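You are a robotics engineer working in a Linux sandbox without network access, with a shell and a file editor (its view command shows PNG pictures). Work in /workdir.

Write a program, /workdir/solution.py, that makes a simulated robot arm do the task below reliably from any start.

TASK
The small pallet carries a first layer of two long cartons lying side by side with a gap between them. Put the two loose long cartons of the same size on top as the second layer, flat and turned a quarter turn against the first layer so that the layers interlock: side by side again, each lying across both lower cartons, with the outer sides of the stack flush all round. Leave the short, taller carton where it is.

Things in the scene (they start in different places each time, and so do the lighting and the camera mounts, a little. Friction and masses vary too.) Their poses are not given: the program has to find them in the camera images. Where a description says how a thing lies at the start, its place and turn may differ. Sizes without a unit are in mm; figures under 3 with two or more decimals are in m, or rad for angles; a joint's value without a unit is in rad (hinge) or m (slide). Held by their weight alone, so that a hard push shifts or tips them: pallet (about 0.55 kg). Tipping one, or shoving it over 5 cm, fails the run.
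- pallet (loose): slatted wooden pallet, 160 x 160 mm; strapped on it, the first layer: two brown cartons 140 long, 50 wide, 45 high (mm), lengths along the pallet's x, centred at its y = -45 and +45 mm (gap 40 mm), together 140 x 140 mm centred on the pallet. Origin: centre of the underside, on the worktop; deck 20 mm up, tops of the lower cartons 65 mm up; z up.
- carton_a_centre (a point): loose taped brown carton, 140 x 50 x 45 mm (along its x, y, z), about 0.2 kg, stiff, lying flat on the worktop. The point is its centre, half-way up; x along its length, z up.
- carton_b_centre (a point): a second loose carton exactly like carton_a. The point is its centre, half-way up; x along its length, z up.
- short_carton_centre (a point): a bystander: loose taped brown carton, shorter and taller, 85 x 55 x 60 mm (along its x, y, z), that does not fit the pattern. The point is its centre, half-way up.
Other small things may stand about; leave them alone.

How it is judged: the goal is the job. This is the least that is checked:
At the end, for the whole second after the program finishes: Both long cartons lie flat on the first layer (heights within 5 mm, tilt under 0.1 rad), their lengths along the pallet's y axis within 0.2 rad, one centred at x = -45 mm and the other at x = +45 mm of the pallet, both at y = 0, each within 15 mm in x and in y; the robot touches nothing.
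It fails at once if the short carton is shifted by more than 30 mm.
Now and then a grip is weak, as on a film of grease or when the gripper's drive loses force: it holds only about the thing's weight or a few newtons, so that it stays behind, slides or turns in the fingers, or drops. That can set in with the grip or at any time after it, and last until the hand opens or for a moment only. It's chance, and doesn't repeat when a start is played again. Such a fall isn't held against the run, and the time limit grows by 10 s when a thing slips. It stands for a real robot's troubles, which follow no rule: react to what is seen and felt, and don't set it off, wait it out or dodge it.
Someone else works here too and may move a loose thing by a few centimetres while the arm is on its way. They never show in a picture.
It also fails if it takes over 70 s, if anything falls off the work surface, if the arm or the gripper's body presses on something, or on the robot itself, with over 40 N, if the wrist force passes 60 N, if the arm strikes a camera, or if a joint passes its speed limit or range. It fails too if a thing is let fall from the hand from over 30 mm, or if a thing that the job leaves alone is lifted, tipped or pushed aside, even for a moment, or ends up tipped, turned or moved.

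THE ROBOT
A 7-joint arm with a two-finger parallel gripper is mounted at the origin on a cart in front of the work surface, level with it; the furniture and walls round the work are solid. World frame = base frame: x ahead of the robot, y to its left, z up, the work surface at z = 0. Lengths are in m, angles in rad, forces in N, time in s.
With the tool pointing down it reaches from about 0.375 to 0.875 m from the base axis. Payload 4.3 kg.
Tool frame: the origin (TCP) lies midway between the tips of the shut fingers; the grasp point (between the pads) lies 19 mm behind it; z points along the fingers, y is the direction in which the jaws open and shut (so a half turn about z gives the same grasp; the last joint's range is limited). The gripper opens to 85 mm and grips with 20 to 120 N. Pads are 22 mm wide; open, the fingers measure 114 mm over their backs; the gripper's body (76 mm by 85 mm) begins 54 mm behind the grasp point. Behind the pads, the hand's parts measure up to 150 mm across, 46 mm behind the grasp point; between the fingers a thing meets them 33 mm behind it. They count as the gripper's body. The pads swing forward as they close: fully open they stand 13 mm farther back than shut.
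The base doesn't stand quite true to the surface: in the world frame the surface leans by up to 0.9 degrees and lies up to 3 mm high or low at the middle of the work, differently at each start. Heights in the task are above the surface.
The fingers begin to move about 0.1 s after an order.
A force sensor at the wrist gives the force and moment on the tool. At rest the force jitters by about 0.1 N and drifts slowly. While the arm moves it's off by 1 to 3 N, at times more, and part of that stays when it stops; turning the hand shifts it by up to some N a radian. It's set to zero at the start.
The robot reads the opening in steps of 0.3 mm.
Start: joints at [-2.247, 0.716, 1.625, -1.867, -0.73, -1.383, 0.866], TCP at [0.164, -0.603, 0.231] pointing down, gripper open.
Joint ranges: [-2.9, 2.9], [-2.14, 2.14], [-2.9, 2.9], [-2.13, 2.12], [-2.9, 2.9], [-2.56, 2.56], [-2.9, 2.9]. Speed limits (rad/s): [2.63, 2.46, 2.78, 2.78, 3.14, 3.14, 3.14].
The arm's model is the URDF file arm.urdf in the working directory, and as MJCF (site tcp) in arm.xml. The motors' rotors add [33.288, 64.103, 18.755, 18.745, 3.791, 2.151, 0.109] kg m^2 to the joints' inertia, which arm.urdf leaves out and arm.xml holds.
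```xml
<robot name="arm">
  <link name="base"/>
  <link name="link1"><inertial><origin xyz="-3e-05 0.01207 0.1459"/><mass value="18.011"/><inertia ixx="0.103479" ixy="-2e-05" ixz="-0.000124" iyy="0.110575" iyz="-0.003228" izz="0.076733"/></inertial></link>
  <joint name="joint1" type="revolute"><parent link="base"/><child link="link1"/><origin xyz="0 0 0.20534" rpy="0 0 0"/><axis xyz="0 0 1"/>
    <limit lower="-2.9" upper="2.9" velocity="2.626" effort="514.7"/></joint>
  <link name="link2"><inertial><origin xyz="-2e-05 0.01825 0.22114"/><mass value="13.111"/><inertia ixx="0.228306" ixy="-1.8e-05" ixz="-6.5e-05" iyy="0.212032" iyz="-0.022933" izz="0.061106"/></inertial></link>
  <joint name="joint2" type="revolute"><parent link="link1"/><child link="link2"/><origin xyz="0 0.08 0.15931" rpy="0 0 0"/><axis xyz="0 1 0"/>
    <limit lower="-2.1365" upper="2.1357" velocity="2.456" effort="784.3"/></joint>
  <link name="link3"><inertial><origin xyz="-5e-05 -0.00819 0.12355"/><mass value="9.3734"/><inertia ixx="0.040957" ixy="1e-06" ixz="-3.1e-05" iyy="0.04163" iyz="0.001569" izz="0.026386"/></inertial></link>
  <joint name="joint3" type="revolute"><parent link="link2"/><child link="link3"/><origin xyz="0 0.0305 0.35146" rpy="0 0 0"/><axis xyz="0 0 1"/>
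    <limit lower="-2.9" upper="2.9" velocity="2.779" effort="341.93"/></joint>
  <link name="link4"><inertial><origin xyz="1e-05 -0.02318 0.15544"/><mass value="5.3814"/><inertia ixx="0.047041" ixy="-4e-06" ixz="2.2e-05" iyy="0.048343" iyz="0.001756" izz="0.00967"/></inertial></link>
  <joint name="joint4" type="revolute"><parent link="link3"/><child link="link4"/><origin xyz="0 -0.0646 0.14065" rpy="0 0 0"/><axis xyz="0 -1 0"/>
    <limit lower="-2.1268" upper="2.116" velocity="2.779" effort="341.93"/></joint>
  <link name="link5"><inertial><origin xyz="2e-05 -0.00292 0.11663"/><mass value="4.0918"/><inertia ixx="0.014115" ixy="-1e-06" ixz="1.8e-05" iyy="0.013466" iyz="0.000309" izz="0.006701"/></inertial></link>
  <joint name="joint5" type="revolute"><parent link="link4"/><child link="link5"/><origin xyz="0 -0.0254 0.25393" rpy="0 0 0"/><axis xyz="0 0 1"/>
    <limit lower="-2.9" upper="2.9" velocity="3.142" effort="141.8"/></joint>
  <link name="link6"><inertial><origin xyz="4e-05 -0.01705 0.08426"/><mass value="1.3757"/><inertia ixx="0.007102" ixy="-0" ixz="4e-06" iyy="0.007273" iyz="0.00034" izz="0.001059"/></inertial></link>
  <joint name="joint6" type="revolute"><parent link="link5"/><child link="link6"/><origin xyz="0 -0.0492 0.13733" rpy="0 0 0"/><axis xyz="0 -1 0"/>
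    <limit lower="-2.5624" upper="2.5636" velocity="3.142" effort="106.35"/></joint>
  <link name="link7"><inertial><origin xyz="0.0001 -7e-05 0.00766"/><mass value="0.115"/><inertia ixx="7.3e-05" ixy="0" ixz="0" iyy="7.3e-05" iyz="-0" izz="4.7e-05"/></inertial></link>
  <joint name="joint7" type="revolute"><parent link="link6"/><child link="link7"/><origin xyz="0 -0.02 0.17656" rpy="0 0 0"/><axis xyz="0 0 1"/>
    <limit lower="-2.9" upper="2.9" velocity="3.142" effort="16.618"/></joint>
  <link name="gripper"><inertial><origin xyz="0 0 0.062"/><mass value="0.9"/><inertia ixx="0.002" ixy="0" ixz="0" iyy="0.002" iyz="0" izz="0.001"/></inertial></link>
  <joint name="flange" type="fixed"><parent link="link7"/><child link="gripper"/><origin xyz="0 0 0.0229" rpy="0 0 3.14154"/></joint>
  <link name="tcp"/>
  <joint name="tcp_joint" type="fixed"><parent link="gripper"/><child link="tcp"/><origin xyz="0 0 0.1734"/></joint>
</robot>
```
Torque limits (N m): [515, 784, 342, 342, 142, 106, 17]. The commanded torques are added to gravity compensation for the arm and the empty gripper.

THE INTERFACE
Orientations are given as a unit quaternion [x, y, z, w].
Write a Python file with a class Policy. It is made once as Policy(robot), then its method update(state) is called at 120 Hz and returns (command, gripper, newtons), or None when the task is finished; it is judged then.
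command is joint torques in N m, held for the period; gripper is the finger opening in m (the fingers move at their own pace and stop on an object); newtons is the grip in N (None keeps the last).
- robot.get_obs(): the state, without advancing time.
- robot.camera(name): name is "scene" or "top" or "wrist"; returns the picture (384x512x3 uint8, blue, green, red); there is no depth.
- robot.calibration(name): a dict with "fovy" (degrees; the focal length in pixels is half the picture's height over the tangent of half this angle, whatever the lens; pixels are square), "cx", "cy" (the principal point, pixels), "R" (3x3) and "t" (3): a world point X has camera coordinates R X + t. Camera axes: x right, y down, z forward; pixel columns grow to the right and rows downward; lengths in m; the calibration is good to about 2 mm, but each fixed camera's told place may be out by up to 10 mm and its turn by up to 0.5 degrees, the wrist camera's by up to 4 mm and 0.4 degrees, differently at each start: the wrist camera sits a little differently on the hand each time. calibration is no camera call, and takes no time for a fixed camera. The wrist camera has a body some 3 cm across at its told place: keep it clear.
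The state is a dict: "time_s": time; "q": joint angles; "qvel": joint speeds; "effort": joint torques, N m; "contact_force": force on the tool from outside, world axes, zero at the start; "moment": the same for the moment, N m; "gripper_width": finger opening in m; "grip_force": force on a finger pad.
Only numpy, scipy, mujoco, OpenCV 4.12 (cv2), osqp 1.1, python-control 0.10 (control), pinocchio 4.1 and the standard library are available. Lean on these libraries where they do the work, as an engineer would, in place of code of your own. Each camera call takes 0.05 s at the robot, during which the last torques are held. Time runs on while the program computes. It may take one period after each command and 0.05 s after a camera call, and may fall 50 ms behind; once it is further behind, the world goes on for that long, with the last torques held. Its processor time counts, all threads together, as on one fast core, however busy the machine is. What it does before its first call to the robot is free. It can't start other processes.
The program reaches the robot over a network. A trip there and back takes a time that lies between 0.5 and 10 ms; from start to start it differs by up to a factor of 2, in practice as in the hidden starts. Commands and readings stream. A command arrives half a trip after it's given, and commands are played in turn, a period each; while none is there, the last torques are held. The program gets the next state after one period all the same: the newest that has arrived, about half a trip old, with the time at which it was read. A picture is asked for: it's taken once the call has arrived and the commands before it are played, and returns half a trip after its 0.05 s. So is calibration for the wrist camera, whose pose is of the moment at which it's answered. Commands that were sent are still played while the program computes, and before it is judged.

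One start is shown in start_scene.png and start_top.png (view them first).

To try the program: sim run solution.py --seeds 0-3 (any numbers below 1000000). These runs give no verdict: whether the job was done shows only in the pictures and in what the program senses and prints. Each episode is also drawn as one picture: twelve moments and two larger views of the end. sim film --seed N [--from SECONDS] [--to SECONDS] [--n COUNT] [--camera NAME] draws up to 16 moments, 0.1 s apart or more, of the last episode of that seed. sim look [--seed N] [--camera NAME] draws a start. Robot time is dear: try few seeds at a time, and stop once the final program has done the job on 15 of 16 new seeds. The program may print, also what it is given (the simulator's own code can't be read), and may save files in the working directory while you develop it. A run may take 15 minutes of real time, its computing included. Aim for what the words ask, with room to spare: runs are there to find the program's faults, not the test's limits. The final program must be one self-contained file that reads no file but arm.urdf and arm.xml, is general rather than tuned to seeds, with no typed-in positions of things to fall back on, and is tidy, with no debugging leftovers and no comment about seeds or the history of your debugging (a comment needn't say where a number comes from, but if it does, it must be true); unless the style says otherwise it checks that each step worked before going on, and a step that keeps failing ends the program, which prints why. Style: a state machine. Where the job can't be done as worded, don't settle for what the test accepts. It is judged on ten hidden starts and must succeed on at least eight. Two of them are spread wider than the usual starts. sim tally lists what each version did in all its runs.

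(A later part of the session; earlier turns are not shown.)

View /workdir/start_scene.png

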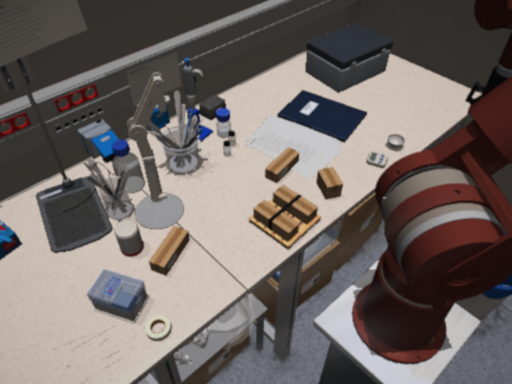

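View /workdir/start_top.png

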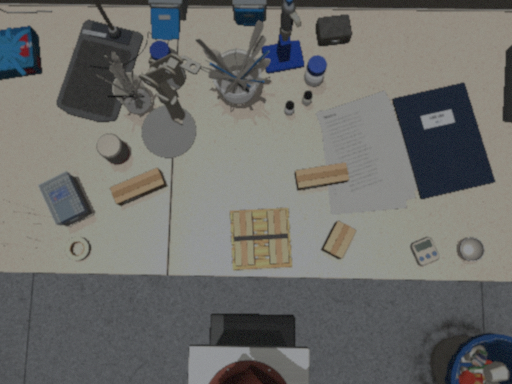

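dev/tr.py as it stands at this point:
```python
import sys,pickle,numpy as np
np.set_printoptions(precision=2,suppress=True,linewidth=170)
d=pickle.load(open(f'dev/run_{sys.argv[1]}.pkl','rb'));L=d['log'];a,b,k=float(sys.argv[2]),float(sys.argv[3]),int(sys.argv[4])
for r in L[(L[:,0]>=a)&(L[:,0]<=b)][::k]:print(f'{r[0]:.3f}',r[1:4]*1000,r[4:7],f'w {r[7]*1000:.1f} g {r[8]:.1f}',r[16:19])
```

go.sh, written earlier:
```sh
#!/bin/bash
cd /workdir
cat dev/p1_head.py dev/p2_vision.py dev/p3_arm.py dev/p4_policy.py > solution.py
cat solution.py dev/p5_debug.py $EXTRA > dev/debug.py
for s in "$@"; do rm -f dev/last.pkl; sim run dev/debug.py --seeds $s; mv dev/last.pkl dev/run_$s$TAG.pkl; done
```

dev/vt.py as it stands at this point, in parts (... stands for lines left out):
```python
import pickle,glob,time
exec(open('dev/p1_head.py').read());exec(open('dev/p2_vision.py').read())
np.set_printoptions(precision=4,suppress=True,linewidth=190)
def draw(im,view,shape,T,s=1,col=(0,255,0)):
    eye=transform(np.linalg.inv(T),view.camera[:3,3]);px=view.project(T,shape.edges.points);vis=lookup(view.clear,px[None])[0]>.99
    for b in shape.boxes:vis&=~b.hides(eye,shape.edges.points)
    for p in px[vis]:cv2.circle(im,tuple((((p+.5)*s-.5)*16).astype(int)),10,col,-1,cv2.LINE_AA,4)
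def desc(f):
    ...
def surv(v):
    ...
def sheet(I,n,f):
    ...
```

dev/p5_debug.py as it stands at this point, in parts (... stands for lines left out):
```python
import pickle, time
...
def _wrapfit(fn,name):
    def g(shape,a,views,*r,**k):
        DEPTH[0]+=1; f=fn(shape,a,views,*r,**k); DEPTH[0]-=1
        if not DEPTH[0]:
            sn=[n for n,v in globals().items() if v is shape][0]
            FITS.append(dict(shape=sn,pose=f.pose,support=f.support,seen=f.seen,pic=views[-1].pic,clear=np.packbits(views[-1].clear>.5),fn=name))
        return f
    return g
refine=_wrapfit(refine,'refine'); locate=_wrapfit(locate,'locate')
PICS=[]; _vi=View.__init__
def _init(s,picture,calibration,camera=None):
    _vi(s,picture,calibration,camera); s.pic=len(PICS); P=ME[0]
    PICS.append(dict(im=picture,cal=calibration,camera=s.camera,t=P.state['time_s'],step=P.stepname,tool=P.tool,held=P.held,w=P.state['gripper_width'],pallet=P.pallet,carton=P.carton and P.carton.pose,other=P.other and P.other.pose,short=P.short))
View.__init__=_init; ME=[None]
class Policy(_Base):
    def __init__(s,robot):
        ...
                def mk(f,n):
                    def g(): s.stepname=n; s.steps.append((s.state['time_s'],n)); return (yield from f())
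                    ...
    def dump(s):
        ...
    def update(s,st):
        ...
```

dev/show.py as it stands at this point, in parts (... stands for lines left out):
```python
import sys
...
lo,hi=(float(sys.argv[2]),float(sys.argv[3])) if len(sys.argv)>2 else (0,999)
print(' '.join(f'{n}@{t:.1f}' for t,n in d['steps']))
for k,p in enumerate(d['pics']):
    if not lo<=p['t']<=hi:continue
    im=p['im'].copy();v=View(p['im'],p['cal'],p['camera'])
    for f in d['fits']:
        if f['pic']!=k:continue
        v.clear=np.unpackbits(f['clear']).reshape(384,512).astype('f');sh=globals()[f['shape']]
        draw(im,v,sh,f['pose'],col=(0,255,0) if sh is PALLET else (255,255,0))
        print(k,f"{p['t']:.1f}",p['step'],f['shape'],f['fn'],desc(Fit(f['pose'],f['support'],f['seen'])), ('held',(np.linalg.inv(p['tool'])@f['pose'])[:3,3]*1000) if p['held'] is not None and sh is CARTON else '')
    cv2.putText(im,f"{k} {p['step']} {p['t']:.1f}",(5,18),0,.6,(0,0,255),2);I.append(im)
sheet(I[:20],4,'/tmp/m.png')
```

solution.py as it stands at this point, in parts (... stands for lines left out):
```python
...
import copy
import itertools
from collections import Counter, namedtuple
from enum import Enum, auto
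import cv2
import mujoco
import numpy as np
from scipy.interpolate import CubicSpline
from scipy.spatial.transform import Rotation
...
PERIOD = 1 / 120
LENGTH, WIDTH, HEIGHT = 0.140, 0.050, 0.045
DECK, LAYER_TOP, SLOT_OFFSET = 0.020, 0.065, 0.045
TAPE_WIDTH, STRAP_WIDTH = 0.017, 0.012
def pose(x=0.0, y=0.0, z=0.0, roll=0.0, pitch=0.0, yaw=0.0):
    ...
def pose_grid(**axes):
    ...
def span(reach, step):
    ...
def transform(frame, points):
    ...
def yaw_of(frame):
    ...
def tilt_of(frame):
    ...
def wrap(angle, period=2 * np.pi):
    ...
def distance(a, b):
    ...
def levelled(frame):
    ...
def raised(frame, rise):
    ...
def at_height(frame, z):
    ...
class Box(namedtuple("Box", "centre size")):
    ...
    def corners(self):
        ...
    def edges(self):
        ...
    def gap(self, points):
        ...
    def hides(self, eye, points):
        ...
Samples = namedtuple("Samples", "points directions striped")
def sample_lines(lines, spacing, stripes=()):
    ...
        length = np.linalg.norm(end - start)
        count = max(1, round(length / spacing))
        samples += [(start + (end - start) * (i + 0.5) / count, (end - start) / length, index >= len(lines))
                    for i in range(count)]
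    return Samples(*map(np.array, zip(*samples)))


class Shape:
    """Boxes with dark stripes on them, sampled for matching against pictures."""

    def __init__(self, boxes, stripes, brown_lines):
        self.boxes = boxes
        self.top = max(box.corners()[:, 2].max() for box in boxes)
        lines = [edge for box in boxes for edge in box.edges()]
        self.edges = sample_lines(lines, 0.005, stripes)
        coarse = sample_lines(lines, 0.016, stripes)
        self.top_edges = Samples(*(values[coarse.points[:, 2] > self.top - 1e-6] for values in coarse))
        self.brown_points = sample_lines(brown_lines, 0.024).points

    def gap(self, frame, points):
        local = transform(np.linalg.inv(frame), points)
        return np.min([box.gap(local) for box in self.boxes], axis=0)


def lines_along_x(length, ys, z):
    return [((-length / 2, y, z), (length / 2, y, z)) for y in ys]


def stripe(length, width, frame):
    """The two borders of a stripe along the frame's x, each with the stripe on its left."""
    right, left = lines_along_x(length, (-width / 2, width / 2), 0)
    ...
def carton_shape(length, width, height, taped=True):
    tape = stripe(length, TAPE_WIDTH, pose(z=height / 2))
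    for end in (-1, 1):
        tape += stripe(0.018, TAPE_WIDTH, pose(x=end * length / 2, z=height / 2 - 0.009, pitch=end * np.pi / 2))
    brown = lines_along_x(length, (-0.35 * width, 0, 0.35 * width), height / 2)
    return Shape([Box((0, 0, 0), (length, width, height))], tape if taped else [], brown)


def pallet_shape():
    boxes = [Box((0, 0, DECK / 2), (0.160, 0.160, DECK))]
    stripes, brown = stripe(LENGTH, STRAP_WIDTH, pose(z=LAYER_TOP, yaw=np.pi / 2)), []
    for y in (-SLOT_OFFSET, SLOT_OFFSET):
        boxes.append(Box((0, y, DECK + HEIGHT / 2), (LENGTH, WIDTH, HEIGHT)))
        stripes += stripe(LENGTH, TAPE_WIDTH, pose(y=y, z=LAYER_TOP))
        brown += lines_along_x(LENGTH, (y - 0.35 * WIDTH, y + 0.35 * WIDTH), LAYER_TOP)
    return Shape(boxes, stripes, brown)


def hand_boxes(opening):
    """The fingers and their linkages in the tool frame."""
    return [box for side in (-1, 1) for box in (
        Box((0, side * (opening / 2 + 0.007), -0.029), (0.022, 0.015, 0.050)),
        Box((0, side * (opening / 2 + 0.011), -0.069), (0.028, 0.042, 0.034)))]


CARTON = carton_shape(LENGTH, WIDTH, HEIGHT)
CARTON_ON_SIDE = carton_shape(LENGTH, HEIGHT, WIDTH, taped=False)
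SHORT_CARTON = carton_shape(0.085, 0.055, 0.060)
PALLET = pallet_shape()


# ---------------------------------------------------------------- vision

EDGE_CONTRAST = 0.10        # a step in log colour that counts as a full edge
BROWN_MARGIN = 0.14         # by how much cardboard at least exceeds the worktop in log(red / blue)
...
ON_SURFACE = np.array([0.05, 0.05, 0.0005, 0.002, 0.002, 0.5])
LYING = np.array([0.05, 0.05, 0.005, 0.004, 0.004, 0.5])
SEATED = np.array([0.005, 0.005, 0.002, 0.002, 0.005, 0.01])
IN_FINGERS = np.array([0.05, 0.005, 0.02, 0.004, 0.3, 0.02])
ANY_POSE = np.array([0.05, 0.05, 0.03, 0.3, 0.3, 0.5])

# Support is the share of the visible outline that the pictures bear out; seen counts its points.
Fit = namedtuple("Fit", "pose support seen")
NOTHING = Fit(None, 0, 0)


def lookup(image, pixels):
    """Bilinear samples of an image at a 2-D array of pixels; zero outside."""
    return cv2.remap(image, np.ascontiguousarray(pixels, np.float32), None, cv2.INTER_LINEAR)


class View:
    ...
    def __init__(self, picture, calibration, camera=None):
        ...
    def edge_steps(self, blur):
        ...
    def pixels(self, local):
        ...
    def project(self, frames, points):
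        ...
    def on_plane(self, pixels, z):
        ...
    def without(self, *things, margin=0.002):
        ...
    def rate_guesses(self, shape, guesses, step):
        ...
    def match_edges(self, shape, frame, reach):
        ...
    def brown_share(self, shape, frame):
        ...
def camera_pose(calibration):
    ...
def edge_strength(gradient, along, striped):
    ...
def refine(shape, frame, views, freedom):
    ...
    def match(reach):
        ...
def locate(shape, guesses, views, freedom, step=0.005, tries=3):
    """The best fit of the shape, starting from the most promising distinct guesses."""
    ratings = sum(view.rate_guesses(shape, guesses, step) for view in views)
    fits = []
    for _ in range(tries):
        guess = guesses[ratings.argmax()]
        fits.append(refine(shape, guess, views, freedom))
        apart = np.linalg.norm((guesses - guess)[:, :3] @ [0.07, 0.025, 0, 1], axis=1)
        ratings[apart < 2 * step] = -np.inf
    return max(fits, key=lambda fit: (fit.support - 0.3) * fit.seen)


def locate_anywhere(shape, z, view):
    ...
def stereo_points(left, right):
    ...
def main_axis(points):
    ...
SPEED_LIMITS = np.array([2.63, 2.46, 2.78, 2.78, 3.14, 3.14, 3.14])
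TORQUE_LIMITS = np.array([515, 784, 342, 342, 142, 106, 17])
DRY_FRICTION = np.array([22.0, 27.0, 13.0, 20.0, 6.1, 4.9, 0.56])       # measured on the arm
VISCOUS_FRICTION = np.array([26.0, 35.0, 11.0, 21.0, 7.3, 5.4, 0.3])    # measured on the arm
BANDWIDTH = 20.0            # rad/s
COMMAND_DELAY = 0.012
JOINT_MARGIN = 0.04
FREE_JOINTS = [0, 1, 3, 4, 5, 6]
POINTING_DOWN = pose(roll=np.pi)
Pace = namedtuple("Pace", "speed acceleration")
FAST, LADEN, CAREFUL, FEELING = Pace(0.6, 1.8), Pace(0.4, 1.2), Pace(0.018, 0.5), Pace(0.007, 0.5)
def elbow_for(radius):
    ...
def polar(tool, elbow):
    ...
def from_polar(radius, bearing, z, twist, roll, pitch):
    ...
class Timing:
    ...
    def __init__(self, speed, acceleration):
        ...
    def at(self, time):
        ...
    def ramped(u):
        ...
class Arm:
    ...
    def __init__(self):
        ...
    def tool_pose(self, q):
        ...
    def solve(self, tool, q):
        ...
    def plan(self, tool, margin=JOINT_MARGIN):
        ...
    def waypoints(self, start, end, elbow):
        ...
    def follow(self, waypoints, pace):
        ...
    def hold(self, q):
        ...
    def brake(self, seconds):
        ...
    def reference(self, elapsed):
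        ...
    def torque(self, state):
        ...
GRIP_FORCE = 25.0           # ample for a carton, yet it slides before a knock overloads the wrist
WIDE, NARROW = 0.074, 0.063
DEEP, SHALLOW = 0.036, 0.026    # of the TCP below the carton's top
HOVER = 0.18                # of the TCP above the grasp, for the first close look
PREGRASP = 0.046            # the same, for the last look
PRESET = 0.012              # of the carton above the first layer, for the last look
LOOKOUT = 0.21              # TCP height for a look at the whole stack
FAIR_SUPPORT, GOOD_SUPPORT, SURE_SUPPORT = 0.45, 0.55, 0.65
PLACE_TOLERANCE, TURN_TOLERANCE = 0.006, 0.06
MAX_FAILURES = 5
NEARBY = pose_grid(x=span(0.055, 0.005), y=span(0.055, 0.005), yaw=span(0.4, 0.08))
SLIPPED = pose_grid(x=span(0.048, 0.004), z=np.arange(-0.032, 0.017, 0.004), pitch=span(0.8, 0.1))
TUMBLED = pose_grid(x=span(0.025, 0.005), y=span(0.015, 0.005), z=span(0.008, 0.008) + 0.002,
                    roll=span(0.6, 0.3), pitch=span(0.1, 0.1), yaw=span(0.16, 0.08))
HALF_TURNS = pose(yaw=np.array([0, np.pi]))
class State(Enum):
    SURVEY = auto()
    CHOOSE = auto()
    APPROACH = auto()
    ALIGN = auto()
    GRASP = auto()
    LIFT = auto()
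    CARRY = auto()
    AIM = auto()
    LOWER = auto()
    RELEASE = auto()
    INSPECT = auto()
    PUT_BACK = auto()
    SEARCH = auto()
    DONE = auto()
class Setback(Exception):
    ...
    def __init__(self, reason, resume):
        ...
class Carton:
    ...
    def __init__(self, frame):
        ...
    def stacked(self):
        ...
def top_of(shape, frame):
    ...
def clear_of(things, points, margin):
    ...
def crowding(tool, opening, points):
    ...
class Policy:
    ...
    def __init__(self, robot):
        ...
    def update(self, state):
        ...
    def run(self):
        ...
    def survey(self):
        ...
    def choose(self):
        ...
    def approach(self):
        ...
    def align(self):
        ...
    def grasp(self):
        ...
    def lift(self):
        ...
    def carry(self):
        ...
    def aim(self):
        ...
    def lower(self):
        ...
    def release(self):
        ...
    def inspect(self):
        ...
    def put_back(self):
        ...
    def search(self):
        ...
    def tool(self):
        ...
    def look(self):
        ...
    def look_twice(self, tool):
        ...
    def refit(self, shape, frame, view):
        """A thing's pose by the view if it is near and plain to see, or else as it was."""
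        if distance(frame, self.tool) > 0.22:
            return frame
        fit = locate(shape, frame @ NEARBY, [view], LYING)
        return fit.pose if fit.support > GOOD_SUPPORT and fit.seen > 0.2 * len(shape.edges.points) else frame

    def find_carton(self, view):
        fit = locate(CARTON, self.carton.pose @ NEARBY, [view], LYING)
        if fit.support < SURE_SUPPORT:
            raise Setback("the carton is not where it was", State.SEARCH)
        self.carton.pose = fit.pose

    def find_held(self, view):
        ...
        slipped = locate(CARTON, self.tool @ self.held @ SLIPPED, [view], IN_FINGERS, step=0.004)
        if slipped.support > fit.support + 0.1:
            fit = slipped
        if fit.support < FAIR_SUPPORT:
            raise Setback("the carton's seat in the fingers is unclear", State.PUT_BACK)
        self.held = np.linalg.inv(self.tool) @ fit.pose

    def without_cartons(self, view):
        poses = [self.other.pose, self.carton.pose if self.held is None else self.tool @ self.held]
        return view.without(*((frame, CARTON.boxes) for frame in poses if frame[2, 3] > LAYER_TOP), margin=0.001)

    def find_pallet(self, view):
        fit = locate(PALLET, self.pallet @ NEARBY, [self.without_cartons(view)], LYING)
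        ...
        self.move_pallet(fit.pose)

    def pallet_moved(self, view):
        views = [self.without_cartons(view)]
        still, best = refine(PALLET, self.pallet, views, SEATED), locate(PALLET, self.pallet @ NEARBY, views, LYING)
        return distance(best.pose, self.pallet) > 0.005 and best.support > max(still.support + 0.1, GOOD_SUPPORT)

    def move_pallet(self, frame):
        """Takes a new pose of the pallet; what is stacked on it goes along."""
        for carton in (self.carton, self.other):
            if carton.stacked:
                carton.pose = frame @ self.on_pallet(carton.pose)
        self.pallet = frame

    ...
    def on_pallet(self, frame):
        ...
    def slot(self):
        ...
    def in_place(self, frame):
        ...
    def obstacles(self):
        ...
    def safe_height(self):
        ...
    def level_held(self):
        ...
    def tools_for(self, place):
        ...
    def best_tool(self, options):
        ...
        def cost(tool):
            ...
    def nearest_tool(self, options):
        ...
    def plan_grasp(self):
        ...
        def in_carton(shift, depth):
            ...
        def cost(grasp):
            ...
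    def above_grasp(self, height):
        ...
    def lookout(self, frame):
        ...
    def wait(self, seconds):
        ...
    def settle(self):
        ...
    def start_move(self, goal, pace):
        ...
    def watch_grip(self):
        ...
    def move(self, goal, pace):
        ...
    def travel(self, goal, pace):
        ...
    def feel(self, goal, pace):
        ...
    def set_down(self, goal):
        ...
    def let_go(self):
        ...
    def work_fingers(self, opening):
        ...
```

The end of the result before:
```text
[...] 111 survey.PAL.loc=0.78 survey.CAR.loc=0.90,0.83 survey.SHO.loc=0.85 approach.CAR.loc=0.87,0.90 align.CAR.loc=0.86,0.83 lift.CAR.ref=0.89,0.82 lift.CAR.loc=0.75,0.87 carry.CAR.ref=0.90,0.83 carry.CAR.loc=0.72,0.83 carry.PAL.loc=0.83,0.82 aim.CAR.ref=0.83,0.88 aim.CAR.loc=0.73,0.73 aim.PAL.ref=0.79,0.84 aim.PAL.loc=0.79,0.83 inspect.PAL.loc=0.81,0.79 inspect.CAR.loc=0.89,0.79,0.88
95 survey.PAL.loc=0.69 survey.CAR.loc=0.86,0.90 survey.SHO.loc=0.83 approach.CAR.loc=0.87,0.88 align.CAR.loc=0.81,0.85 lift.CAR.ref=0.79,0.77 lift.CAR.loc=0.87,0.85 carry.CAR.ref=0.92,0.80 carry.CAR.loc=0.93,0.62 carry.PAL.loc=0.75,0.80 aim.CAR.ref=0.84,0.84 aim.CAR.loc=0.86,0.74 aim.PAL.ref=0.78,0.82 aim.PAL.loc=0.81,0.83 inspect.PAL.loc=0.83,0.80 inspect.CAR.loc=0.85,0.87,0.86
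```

```bash
cd /workdir; python dev/show.py 199 22 34; cp /tmp/m.png /tmp/m2.png; python dev/show.py 1 9 25; python dev/tr.py 199 23.6 25.1 6; python dev/tr.py 1 11.0 13.5 8
```

View /tmp/m.png

View /tmp/m2.png

```text
survey@0.0 choose@0.0 approach@0.4 align@3.1 grasp@4.4 lift@7.6 carry@8.4 aim@11.7 lower@13.0 release@14.9 inspect@15.9 choose@17.0 approach@17.1 align@19.5 grasp@20.7 lift@23.9 put_back@25.0 search@25.3 choose@26.4 approach@26.7 align@27.7 grasp@29.0 lift@32.2 carry@33.1 aim@34.5 lower@36.0 release@37.8 inspect@38.8 choose@41.4
11 24.9 lift CARTON refine [541.6876 307.5374 154.2635] [-0.0001 -0.0004  0.651 ] sup 0.21 n 88 ('held', array([  2.3423,  -1.9204, -13.5641]))
11 24.9 lift CARTON locate [542.0709 303.8396  84.7502] [-0.0017 -0.0403  0.6444] sup 0.75 n 120 ('held', array([ 0.3948,  1.2458, 55.9493]))
13 26.4 search PALLET locate [652.3291  71.6907  -1.3598] [0.0008 0.0011 2.5645] sup 0.73 n 197 
13 26.4 search CARTON locate [546.4578 311.9994  19.0093] [ 0.0108 -0.0079 -2.3167] sup 0.90 n 320 
13 26.4 search CARTON_ON_SIDE locate [541.4323 317.2439  18.9287] [-0.7205  0.0131 -2.3159] sup 0.56 n 248 
13 26.4 search CARTON refine [546.4026 312.2118  18.9948] [ 0.0002 -0.     -2.3176] sup 0.90 n 320 
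15 27.7 approach CARTON locate [546.2351 312.5472  18.807 ] [ 0.0002 -0.0001 -2.3158] sup 0.89 n 141 
16 29.0 align CARTON locate [546.1905 312.2277  18.7884] [ 0.0003 -0.0004 -2.3162] sup 0.86 n 155 
17 33.1 lift CARTON refine [547.9227 310.5452 151.2163] [ 0.0005 -0.0009 -2.3168] sup 0.88 n 99 ('held', array([ -0.1433,   2.0501, -11.7844]))
17 33.1 lift CARTON locate [547.993  310.4669 150.8335] [ 0.0011 -0.0034 -2.3164] sup 0.92 n 100 ('held', array([ -0.153 ,   2.1548, -11.4015]))
survey@0.0 choose@0.0 approach@0.5 align@2.8 grasp@4.1 lift@7.2 carry@8.0 aim@9.4 lower@10.4 release@12.1 inspect@13.0 choose@15.7 approach@15.8 align@17.5 grasp@18.8 lift@21.9 carry@22.9 carry@24.4 carry@24.9 carry@25.6 carry@26.2
5 9.4 carry CARTON refine [596.7317  21.7533 121.5198] [ 0.     -0.0003  2.2861] sup 0.86 n 93 ('held', array([ -0.0486,  -1.7509, -11.7933]))
5 9.4 carry CARTON locate [596.6824  21.7313 121.3474] [-0.0005 -0.0013  2.2869] sup 0.86 n 93 ('held', array([ -0.0644,  -1.6993, -11.6209]))
5 9.4 carry PALLET locate [637.0065  41.4505  -1.0493] [0.002  0.0014 0.725 ] sup 0.73 n 235 
6 10.4 aim CARTON refine [603.2624  11.6617  98.3082] [ 0.0019 -0.0027  2.2978] sup 0.84 n 93 ('held', array([ -0.1198,  -1.6991, -11.6347]))
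6 10.4 aim CARTON locate [606.1892   6.982   91.7894] [0.0036 0.1595 2.3198] sup 0.57 n 98 ('held', array([ 5.3372, -0.7784, -5.1283]))
6 10.4 aim PALLET refine [636.962   41.6735  -1.854 ] [0.0023 0.0029 0.7219] sup 0.77 n 273 
6 10.4 aim PALLET locate [636.9959  41.7257  -2.0489] [0.0026 0.0023 0.7217] sup 0.77 n 272 
7 15.7 inspect PALLET locate [636.5457  34.9916  -1.8057] [0.0031 0.0021 0.721 ] sup 0.83 n 348 
7 15.7 inspect CARTON locate [603.6337   4.9696  84.4578] [ 0.0002 -0.0009  2.302 ] sup 0.79 n 179 
9 17.5 approach CARTON locate [462.0815 277.6753  21.694 ] [-0.0001  0.0001  0.2307] sup 0.87 n 194 
10 18.8 align CARTON locate [461.6284 278.2862  22.2864] [0.0001 0.0005 0.2259] sup 0.85 n 155 
11 22.9 lift CARTON refine [462.2036 276.6112 153.8181] [0.0005 0.0007 0.2241] sup 0.79 n 93 ('held', array([  0.112 ,  -1.8655, -12.7208]))
11 22.9 lift CARTON locate [461.085  275.6931 156.8263] [ 0.0006 -0.0435  0.2188] sup 0.64 n 93 ('held', array([  1.4073,  -2.5092, -15.7295]))
12 24.2 carry CARTON refine [669.5671  63.6551 153.8575] [-0.0013  0.0045 -0.8487] sup 0.82 n 93 ('held', array([  0.1085,  -1.733 , -11.9349]))
12 24.2 carry CARTON locate [666.9376  65.7312 156.3587] [-0.0014 -0.0034 -0.8478] sup 0.68 n 93 ('held', array([  3.4128,  -2.3341, -14.425 ]))
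12 24.2 carry PALLET locate [668.478   63.6464  -1.6327] [0.0029 0.0021 0.7237] sup 0.54 n 160 
13 24.8 carry CARTON refine [669.5628  63.8256 153.9266] [-0.001   0.005  -0.8492] sup 0.82 n 93 ('held', array([  0.1135,  -1.639 , -11.4355]))
13 24.8 carry CARTON locate [666.5189  66.0135 157.6372] [-0.001  -0.0214 -0.8516] sup 0.63 n 95 ('held', array([  3.7789,  -2.479 , -15.1343]))
13 24.8 carry PALLET locate [668.0363  63.3036  -1.3145] [0.0031 0.0021 0.7225] sup 0.53 n 163 
23.600 [540.8  304.61   5.21] [-1.67  0.48 -0.28] w 73.9 g 0.0 [ 0.   -0.04 -0.05]
23.650 [540.8  304.61   5.21] [-1.49  0.59 -0.32] w 73.4 g 0.0 [-0.   -0.04 -0.05]
23.700 [540.8  304.61   5.21] [-1.6   0.61 -0.39] w 67.0 g 0.0 [ 0.   -0.05 -0.06]
23.750 [540.8  304.61   5.21] [-1.61  0.57 -0.25] w 59.9 g 0.0 [-0.   -0.04 -0.05]
23.800 [540.79 304.65   5.21] [-7.28  5.47  6.54] w 52.5 g 4.4 [ 1.11  1.04 -0.09]
23.850 [540.83 304.62   5.26] [-5.39 -2.43 27.  ] w 49.8 g 23.5 [-0.99  0.26 -0.14]
23.900 [540.84 304.61   5.27] [-6.12 -1.71 24.36] w 49.8 g 23.1 [-0.78  0.45 -0.13]
23.950 [540.84 304.61   5.27] [-6.02 -1.57 24.65] w 49.8 g 23.1 [-0.78  0.44 -0.13]
24.000 [540.84 304.61   5.36] [-3.16 -1.11 10.04] w 49.8 g 24.0 [-0.5   0.06 -0.09]
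24.050 [540.72 304.65   6.39] [-1.63  0.63 -3.42] w 49.6 g 26.5 [ 0.01 -0.04 -0.06]
24.100 [540.65 304.54   9.48] [-1.18  0.17 -4.16] w 49.6 g 26.5 [-0.   -0.04 -0.06]
24.150 [540.64 304.44  15.32] [-1.89  0.21 -4.37] w 49.6 g 26.5 [-0.01 -0.04 -0.06]
24.200 [540.67 304.38  24.17] [-0.95  0.27 -5.14] w 49.6 g 26.5 [-0.02 -0.04 -0.06]
24.250 [540.71 304.35  35.93] [-1.19  0.97 -3.96] w 49.6 g 26.5 [-0.01 -0.05 -0.06]
24.300 [540.75 304.34  50.17] [-1.82  0.85 -3.31] w 49.6 g 26.5 [ 0.   -0.04 -0.06]
24.350 [540.77 304.35  66.07] [-2.15 -0.54 -3.04] w 49.6 g 26.5 [ 0.   -0.05 -0.05]
24.400 [540.76 304.38  82.49] [-1.33 -1.12 -3.14] w 49.6 g 26.5 [-0.02 -0.04 -0.06]
24.450 [540.75 304.46  98.15] [-1.34  0.54 -2.75] w 49.6 g 26.5 [-0.01 -0.05 -0.06]
24.500 [540.73 304.52 111.96] [-1.83  0.35 -2.35] w 49.6 g 26.3 [-0.01 -0.04 -0.06]
24.550 [540.75 304.59 123.23] [-1.91 -0.46 -0.74] w 49.6 g 26.3 [-0.01 -0.05 -0.07]
24.600 [540.8  304.63 131.57] [-1.49 -0.15 -1.41] w 49.6 g 26.2 [-0.01 -0.04 -0.07]
24.650 [540.89 304.59 136.96] [-1.67  0.33 -0.94] w 49.6 g 26.2 [-0.02 -0.04 -0.06]
24.700 [540.96 304.6  139.77] [-1.59  0.79 -1.8 ] w 49.3 g 26.2 [-0.   -0.04 -0.06]
24.750 [540.99 304.6  140.67] [-1.49  0.77 -2.12] w 49.0 g 26.2 [-0.02 -0.04 -0.06]
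24.800 [540.98 304.59 140.69] [-1.8   0.64 -0.56] w 46.9 g 0.0 [-0.01 -0.03 -0.06]
24.850 [540.99 304.59 140.7 ] [-1.58  0.74 -0.38] w 39.0 g 0.0 [-0.01 -0.04 -0.05]
24.950 [540.99 304.59 140.7 ] [-1.51  0.61 -0.36] w 23.1 g 0.0 [-0.02 -0.04 -0.06]
25.000 [540.99 304.59 140.7 ] [-1.59  0.65 -0.3 ] w 15.1 g 0.0 [-0.01 -0.04 -0.06]
25.050 [541.06 304.7  139.99] [-2.59  0.49 -0.11] w 7.2 g 0.0 [-0.02 -0.03 -0.07]
25.100 [541.25 304.89 138.18] [-2.08  0.63 -0.16] w 0.5 g 0.0 [-0.01 -0.04 -0.07]
11.000 [602.3   10.59  79.2 ] [ 1.35  1.24 -1.59] w 49.6 g 26.4 [ 0.01 -0.01  0.03]
11.067 [602.32  10.52  78.23] [ 1.11  1.65 -1.71] w 49.6 g 26.4 [0.01 0.   0.03]
11.133 [602.37  10.5   77.96] [ 1.26  1.61 -1.81] w 49.6 g 26.4 [0.01 0.   0.03]
11.200 [602.38  10.5   77.97] [ 1.44  1.59 -1.79] w 49.6 g 26.4 [ 0.02 -0.    0.03]
11.267 [602.36  10.49  77.88] [ 1.38  1.64 -1.71] w 49.6 g 26.4 [0.02 0.   0.04]
11.333 [602.42  10.46  77.45] [ 1.35  1.82 -1.69] w 49.6 g 26.4 [ 0.   -0.01  0.04]
11.400 [602.46  10.46  76.89] [ 1.57  1.53 -1.88] w 49.6 g 26.4 [ 0.02 -0.01  0.04]
11.467 [602.44  10.42  76.37] [ 1.59  1.41 -1.78] w 49.6 g 26.4 [0.01 0.   0.03]
11.533 [602.41  10.4   75.88] [ 1.45  1.21 -1.6 ] w 49.6 g 26.4 [ 0.02 -0.    0.03]
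11.600 [602.4   10.38  75.42] [ 1.21  1.55 -1.72] w 49.6 g 26.4 [0.01 0.   0.03]
11.667 [602.38  10.39  74.96] [ 1.2   1.21 -1.86] w 49.6 g 26.4 [0.01 0.   0.03]
11.733 [602.36  10.38  74.51] [ 1.38  1.26 -1.85] w 49.6 g 26.4 [ 0.01 -0.01  0.03]
11.800 [602.34  10.38  74.03] [ 1.29  1.48 -1.8 ] w 49.6 g 26.4 [ 0.01 -0.01  0.02]
11.867 [602.33  10.38  73.56] [ 1.11  1.32 -1.74] w 49.6 g 26.4 [0.   0.   0.03]
11.933 [602.33  10.39  73.09] [ 1.41  1.22 -1.56] w 49.6 g 26.4 [ 0.   -0.    0.03]
12.000 [602.36  10.38  72.65] [ 2.45 -0.15  1.71] w 49.6 g 26.7 [-0.03 -0.06  0.02]
12.067 [602.36  10.38  72.61] [2.09 0.74 1.97] w 49.6 g 26.7 [ 0.16 -0.03  0.  ]
12.133 [602.36  10.39  72.61] [1.88 0.61 2.07] w 49.6 g 26.7 [ 0.1  -0.    0.02]
12.200 [602.35  10.39  72.61] [1.33 1.35 0.04] w 53.3 g 0.0 [ 0.   -0.01  0.03]
12.267 [602.35  10.39  72.61] [1.35 1.26 0.05] w 62.0 g 0.0 [ 0.   -0.01  0.03]
12.333 [602.35  10.39  72.6 ] [1.31 1.19 0.04] w 63.1 g 0.0 [ 0.   -0.01  0.03]
12.400 [602.35  10.39  72.6 ] [1.32 1.18 0.04] w 63.1 g 0.0 [-0.   -0.01  0.03]
12.467 [602.35  10.39  72.6 ] [1.35 1.26 0.08] w 63.1 g 0.0 [ 0.01 -0.02  0.03]
12.533 [602.34  10.43  72.98] [ 1.2   1.21 -0.54] w 63.1 g 0.0 [ 0.01 -0.01  0.03]
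12.600 [602.41  10.3   76.7 ] [ 1.14  2.   -0.83] w 63.1 g 0.0 [ 0.02 -0.    0.02]
12.667 [602.46   9.89  85.34] [1.56 1.3  0.21] w 63.1 g 0.0 [-0.   -0.01  0.03]
12.733 [602.47   9.73  97.44] [0.92 0.73 1.08] w 63.1 g 0.0 [ 0.   -0.    0.03]
12.800 [602.47   9.81 108.87] [1.34 1.25 1.02] w 63.1 g 0.0 [ 0.01 -0.01  0.03]
12.867 [602.5    9.9  116.13] [1.66 1.51 0.87] w 63.1 g 0.0 [ 0.01 -0.    0.03]
12.933 [602.54   9.87 118.61] [1.61 1.65 0.64] w 63.1 g 0.0 [ 0.01 -0.01  0.03]
13.000 [602.53   9.87 118.71] [1.39 1.33 0.  ] w 63.1 g 0.0 [ 0.01 -0.    0.03]
13.067 [602.53   9.87 118.71] [ 1.37  1.46 -0.06] w 63.1 g 0.0 [ 0.02 -0.    0.02]
13.133 [602.49   9.82 120.24] [ 1.4   1.97 -0.56] w 63.1 g 0.0 [ 0.01 -0.    0.03]
13.200 [602.53   9.68 125.74] [1.02 1.53 0.41] w 70.0 g 0.0 [ 0.01 -0.01  0.03]
13.267 [602.53   9.58 132.76] [1.94 2.21 0.26] w 73.9 g 0.0 [ 0.   -0.    0.03]
13.333 [602.56   9.55 138.32] [1.66 1.69 0.9 ] w 73.9 g 0.0 [ 0.   -0.01  0.03]
13.400 [602.57   9.62 140.01] [1.32 1.22 0.5 ] w 73.9 g 0.0 [-0.01 -0.    0.03]
13.467 [602.56   9.81 140.02] [1.36 1.39 0.27] w 73.9 g 0.0 [ 0.01 -0.01  0.03]
```

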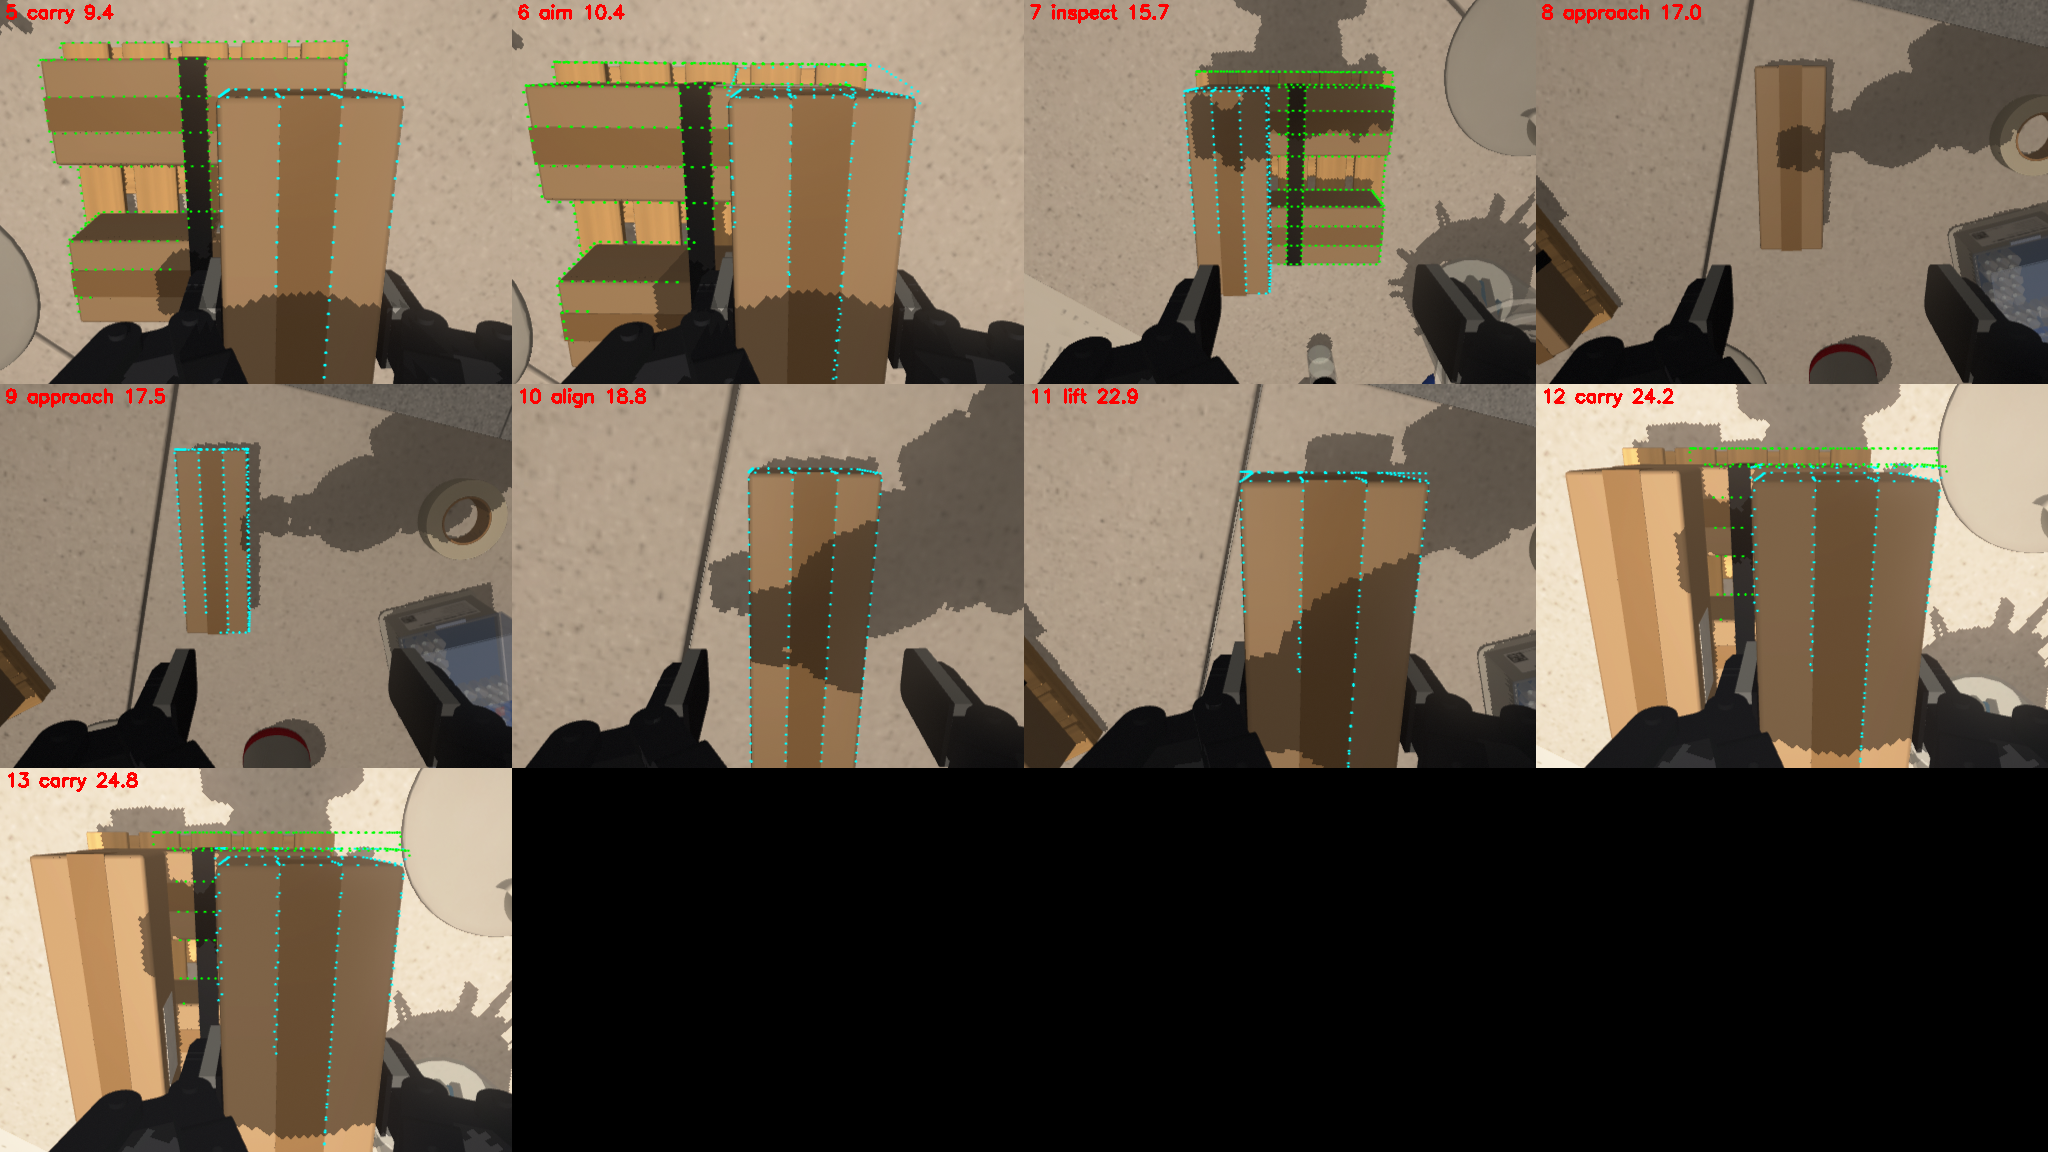

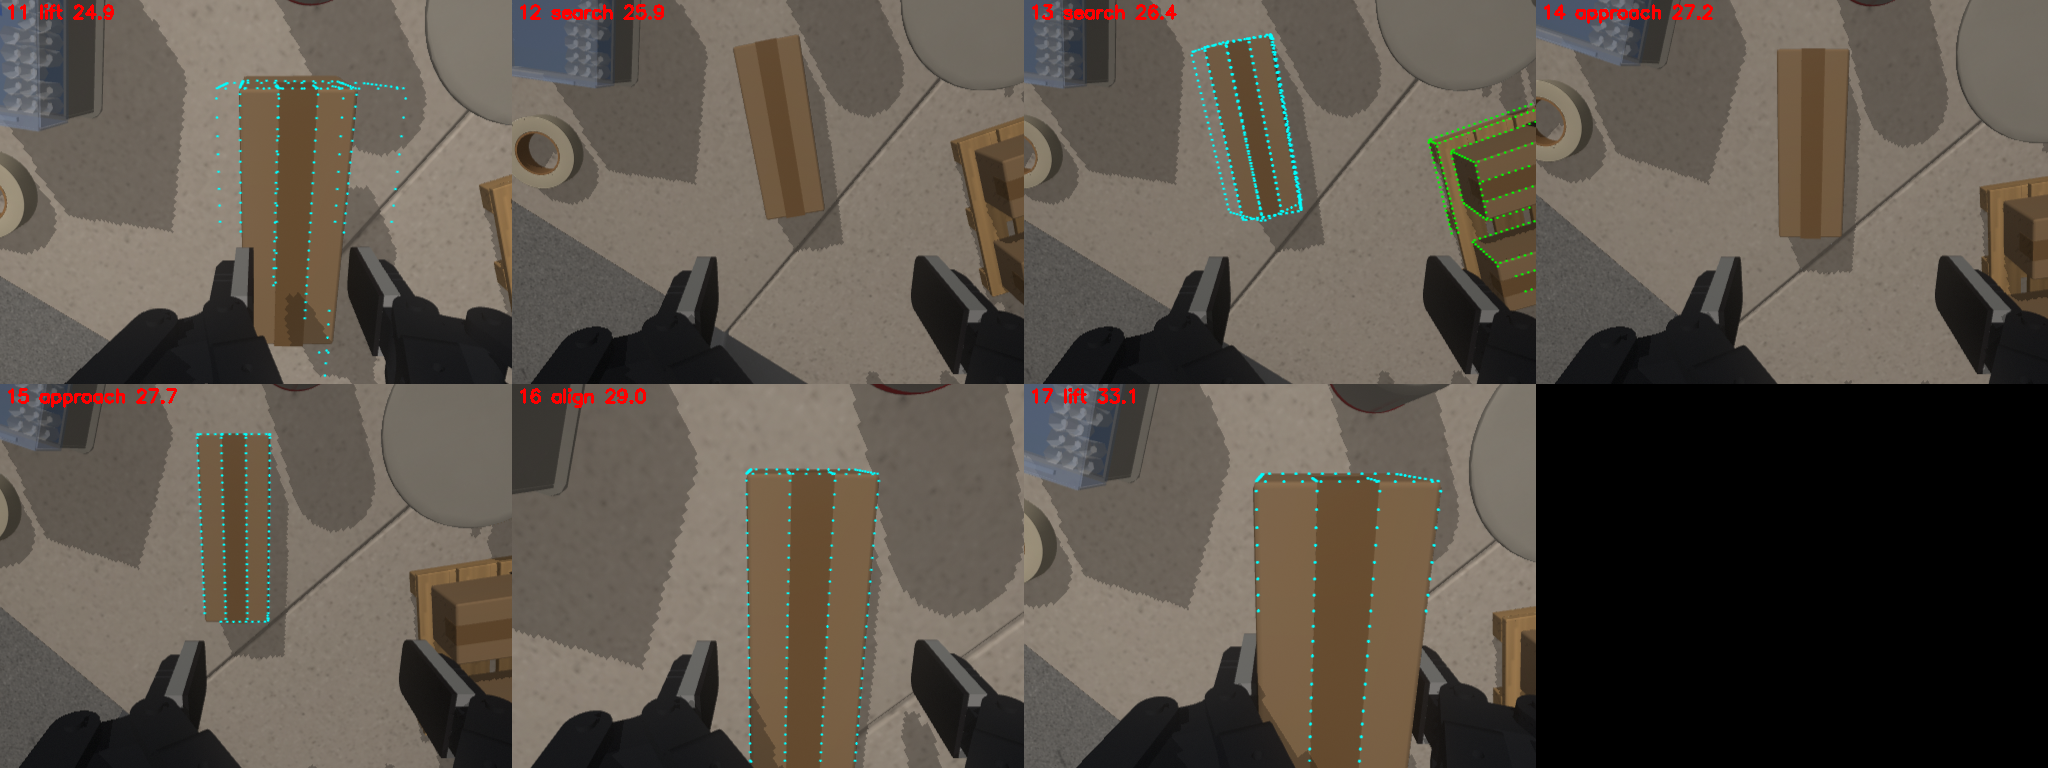

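```bash
cd /workdir; python - <<'E'
s=open('dev/p1_head.py').read()
a=s.index("class Shape:");b=s.index("    def gap(self, frame")
s=s[:a]+'''class Shape:
    """Boxes with dark stripes on them, sampled for matching against pictures."""

    def __init__(self, boxes, stripes, brown_lines):
        self.boxes = boxes
        self.top = max(box.corners()[:, 2].max() for box in boxes)
        lines = [edge for box in boxes for edge in box.edges()]
        self.edges = sample_lines(lines, 0.005, stripes)
        coarse = sample_lines(lines, 0.016, stripes)
        upper = self.uncovered(coarse.points) & (coarse.points[:, 2] > DECK + 0.001)
        self.top_edges = Samples(*(values[upper] for values in coarse))
        brown = sample_lines(brown_lines, 0.024).points
        self.brown_points = brown[self.uncovered(brown)]

    def uncovered(self, points):
        return self.gap(np.eye(4), points + (0, 0, 0.002)) > 0.001

'''+s[b:]
a=s.index("def pallet_shape");b=s.index("def hand_boxes")
s=s[:a]+'''def stack_shape(*sides):
    """The pallet with its strapped first layer, and second-layer cartons on the given sides."""
    boxes = [Box((0, 0, DECK / 2), (0.160, 0.160, DECK))]
    stripes, brown = stripe(LENGTH, STRAP_WIDTH, pose(z=LAYER_TOP, yaw=np.pi / 2)), []
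    tops = [pose(y=side * SLOT_OFFSET, z=LAYER_TOP) for side in (-1, 1)]
    tops += [pose(x=side * SLOT_OFFSET, z=LAYER_TOP + HEIGHT, yaw=np.pi / 2) for side in sides]
    for top in tops:
        boxes.append(Box(top[:3, 3] - (0, 0, HEIGHT / 2), np.abs(top[:3, :3]) @ (LENGTH, WIDTH, HEIGHT)))
        stripes += stripe(LENGTH, TAPE_WIDTH, top)
        brown += list(transform(top, np.array(lines_along_x(LENGTH, (-0.35 * WIDTH, 0.35 * WIDTH), 0))))
    return Shape(boxes, stripes, brown)


'''+s[b:]
s=s.replace("PALLET = pallet_shape()","PALLET = stack_shape()\nHALF_STACKS = {side: stack_shape(side) for side in (-1, 1)}")
open('dev/p1_head.py','w').write(s)
s=open('dev/p4_policy.py').read()
a=s.index("    def without_cartons");b=s.index("    def move_pallet")
s=s[:a]+'''    def stack_in(self, view):
        """The stack's shape, with the other carton if that is in place, and the view without the rest."""
        shape, covers = PALLET, [self.carton.pose if self.held is None else self.tool @ self.held]
        if self.in_place(self.other.pose):
            shape = HALF_STACKS[np.sign(self.on_pallet(self.other.pose)[0, 3])]
        elif self.other.stacked:
            covers.append(self.other.pose)
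        return shape, [view.without(*((frame, CARTON.boxes) for frame in covers), margin=0.001)]

    def find_pallet(self, view):
        shape, views = self.stack_in(view)
        fit = track(shape, self.pallet, NEARBY, views, LYING)
        if fit.support < GOOD_SUPPORT:
            raise Setback("the pallet is not to be seen", State.INSPECT if self.held is None else State.CARRY)
        self.move_pallet(fit.pose)

    def pallet_moved(self, view):
        shape, views = self.stack_in(view)
        fit = track(shape, self.pallet, NEARBY, views, LYING)
        return fit.support > GOOD_SUPPORT and distance(fit.pose, self.pallet) > 0.005

'''+s[b:]
s=s.replace("locate(shape, frame @ NEARBY, [view], LYING)","track(shape, frame, NEARBY, [view], LYING)").replace("locate(CARTON, self.carton.pose @ NEARBY, [view], LYING)","track(CARTON, self.carton.pose, NEARBY, [view], LYING)")
open('dev/p4_policy.py','w').write(s)
s=open('dev/p2_vision.py').read()
s=s.replace('''    return max(fits, key=lambda fit: (fit.support - 0.3) * fit.seen)
''','''    return max(fits, key=evidence)


def track(shape, frame, offsets, views, freedom):
    """The best fit of a shape that was last seen at the given pose, and may have moved by the offsets."""
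    return max(refine(shape, frame, views, freedom), locate(shape, frame @ offsets, views, freedom), key=evidence)
''').replace('''def lookup(''','''def evidence(fit):
    return (fit.support - 0.3) * fit.seen


def lookup(''')
open('dev/p2_vision.py','w').write(s)
s=open('dev/p5_debug.py').read()
s=s.replace("sn=[n for n,v in globals().items() if v is shape][0]","sn=([n for n,v in globals().items() if v is shape]+[f'HALF_STACKS[{k}]' for k,v in HALF_STACKS.items() if v is shape])[0]")
s=s.replace("def g(shape,a,views,*r,**k):\n        DEPTH[0]+=1; f=fn(shape,a,views,*r,**k)","def g(shape,*r,**k):\n        views=[a for a in r if type(a) is list][0]; DEPTH[0]+=1; f=fn(shape,*r,**k)").replace("locate=_wrapfit(locate,'locate')","locate=_wrapfit(locate,'locate'); track=_wrapfit(track,'track')")
open('dev/p5_debug.py','w').write(s)
E
sed -i "s/sh=globals()\[f\['shape'\]\]/sh=eval(f['shape'])/; s/if sh is PALLET else/if len(sh.boxes)>1 else/" dev/show.py
dev/go.sh; cat > dev/bench.py <<'E'
import sys,pickle,glob,time,multiprocessing as mp
src=open('solution.py').read()
for r in sys.argv[1:]:
    a,b=r.split('=>');assert a in src,a;src=src.replace(a,b)
exec(src)
np.set_printoptions(precision=3,suppress=True,linewidth=170)
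cases=[]
for fn in sorted(glob.glob('dev/run_*.pkl')):
    if not fn[8:-4].isdigit():continue
    d=pickle.load(open(fn,'rb'))
    for k,p in enumerate(d['pics']):
        F=[f for f in d['fits'] if f['pic']==k]
        if not F or p['step'] in('survey','search'):continue
        if p['step'] in('approach','align'):
            if F[0]['support']>.75:cases.append((fn,k,'loose',p,F[0]['pose']))
        if p['held'] is not None and F[0]['support']>.6:cases.append((fn,k,'held',p,F[0]['pose']))
        if p['step'] in('carry','aim','inspect'):
            G=[f for f in F if f['shape'][:3] in('PAL','HAL') and f['support']>.6]
            cases.append((fn,k,'pal_'+p['step'],p,G[0]['pose'] if G else p['pallet']))
        if p['step']=='inspect':cases.append((fn,k,'placed',p,[f for f in F if f['shape']=='CARTON'][0]['pose']))
def one(i):
    fn,k,kind,p,T=cases[i];rng=np.random.default_rng(i);v=View(p['im'],p['cal'],p['camera']).without((p['tool'],hand_boxes(p['w'])),margin=.004);out=[]
    for rep in range(4):
        t=time.process_time()
        if kind=='held':
            pr=T@pose(x=rng.uniform(-.015,.015),y=rng.uniform(-.002,.002),z=rng.uniform(-.01,.02),pitch=rng.uniform(-.4,.4));f=locate(CARTON,pr@SLIPPED,[v],IN_FINGERS,step=.004)
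        else:
            pr=T@pose(*rng.uniform(-.04,.04,2),rng.uniform(-.004,.004),yaw=rng.uniform(-.25,.25));sh,V=CARTON,[v]
            if kind[:3]=='pal':
                P=Policy.__new__(Policy);P.arm=type('A',(),{'tool_pose':lambda s,q:p['tool']})();P.state={'q':0};P.held=p['held'];P.pallet=p['pallet'];P.carton=Carton(p['carton']);P.other=Carton(p['other']);sh,V=P.stack_in(v)
            f=track(sh,pr,NEARBY,V,LYING)
        E=np.linalg.inv(T)@f.pose;ok=np.hypot(*E[:2,3])<(.008 if kind[:3]=='pal' else .004) and abs(E[2,3])<.006 and tilt_of(E)<.06
        out.append((kind,ok,f.support,time.process_time()-t,fn[8:-4],k,E[:3,3]*1000,tilt_of(E)))
    return out
R=sum(mp.get_context('fork').Pool(4).map(one,range(len(cases))),[])
for kind in sorted({r[0] for r in R}):
    Q=[r for r in R if r[0]==kind];print(kind,len(Q),'ok %.3f'%np.mean([r[1] for r in Q]),'t %.2f'%np.mean([r[3] for r in Q]),'min ok sup %.2f'%min(r[2] for r in Q if r[1]),[(r[4],r[5],round(float(r[2]),2),r[6].round().astype(int).tolist()) for r in Q if not r[1]][:6])
E
export OMP_NUM_THREADS=1 OPENBLAS_NUM_THREADS=1; python dev/bench.py; echo; python dev/bench.py "tries=3=>tries=8"; echo; python dev/bench.py "tries=3=>tries=8" "edge = np.minimum(edge_strength(lookup(gradient, pixels), along, striped) / EDGE_CONTRAST, 1)=>edge = edge_strength(lookup(gradient, pixels), along, striped); edge = 1.3 * edge / (edge + EDGE_CONTRAST)"
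```

```text
held 224 ok 0.723 t 0.09 min ok sup 0.56 [('0', 4, 0.65, [-3, 0, -3]), ('0', 4, 0.73, [-5, 0, 0]), ('0', 5, 0.77, [-2, 1, -5]), ('0', 5, 0.55, [-8, 0, -5]), ('0', 5, 0.78, [-2, 1, -6]), ('0', 9, 0.75, [-1, 0, 3])]
loose 168 ok 1.000 t 0.10 min ok sup 0.79 []
pal_aim 68 ok 0.794 t 0.20 min ok sup 0.29 [('0', 5, 0.54, [-15, 0, -1]), ('111', 13, 0.5, [0, -51, 0]), ('199', 19, 0.49, [0, -9, 0]), ('199', 19, 0.49, [0, -9, 0]), ('199', 19, 0.48, [0, -9, 1]), ('23', 18, 0.31, [-1, -19, 3])]
pal_carry 88 ok 1.000 t 0.20 min ok sup 0.71 []
pal_inspect 68 ok 1.000 t 0.20 min ok sup 0.71 []
placed 68 ok 0.971 t 0.10 min ok sup 0.78 [('0', 12, 0.8, [2, -94, -1]), ('111', 14, 0.89, [0, 91, -1])]

held 224 ok 0.848 t 0.13 min ok sup 0.64 [('0', 5, 0.77, [-2, 1, -5]), ('0', 5, 0.74, [-2, 0, -5]), ('0', 5, 0.78, [-2, 1, -6]), ('0', 11, 0.74, [7, 0, 1]), ('1', 12, 0.64, [-2, 0, -2]), ('1', 13, 0.65, [-2, 0, -1])]
loose 168 ok 1.000 t 0.15 min ok sup 0.80 []
pal_aim 68 ok 0.868 t 0.26 min ok sup 0.29 [('199', 19, 0.49, [0, -9, 0]), ('199', 19, 0.49, [0, -9, 0]), ('23', 18, 0.36, [-1, -11, 3]), ('23', 18, 0.37, [-1, -10, 3]), ('23', 18, 0.38, [-1, -10, 3]), ('26', 11, 0.45, [0, -9, 0])]
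pal_carry 88 ok 1.000 t 0.28 min ok sup 0.71 []
pal_inspect 68 ok 1.000 t 0.28 min ok sup 0.71 []
placed 68 ok 0.971 t 0.15 min ok sup 0.78 [('0', 12, 0.8, [2, -94, -1]), ('111', 14, 0.89, [0, 91, -1])]

held 224 ok 0.795 t 0.13 min ok sup 0.64 [('0', 4, 0.73, [-5, 0, 0]), ('0', 5, 0.78, [-2, 1, -5]), ('0', 5, 0.78, [-2, 1, -5]), ('0', 5, 0.78, [-2, 1, -5]), ('0', 5, 0.78, [-2, 1, -5]), ('0', 11, 0.74, [7, 0, 1])]
loose 168 ok 1.000 t 0.15 min ok sup 0.80 []
pal_aim 68 ok 0.926 t 0.27 min ok sup 0.30 [('199', 19, 0.49, [0, -9, 0]), ('23', 18, 0.29, [9, -3, 2]), ('26', 11, 0.55, [-4, -9, -7]), ('26', 11, 0.49, [0, 12, 1]), ('4', 8, 0.7, [9, 1, 0])]
pal_carry 88 ok 1.000 t 0.28 min ok sup 0.71 []
pal_inspect 68 ok 1.000 t 0.29 min ok sup 0.72 []
placed 68 ok 0.971 t 0.15 min ok sup 0.78 [('0', 12, 0.8, [2, -94, -1]), ('111', 14, 0.89, [0, 91, -1])]
```

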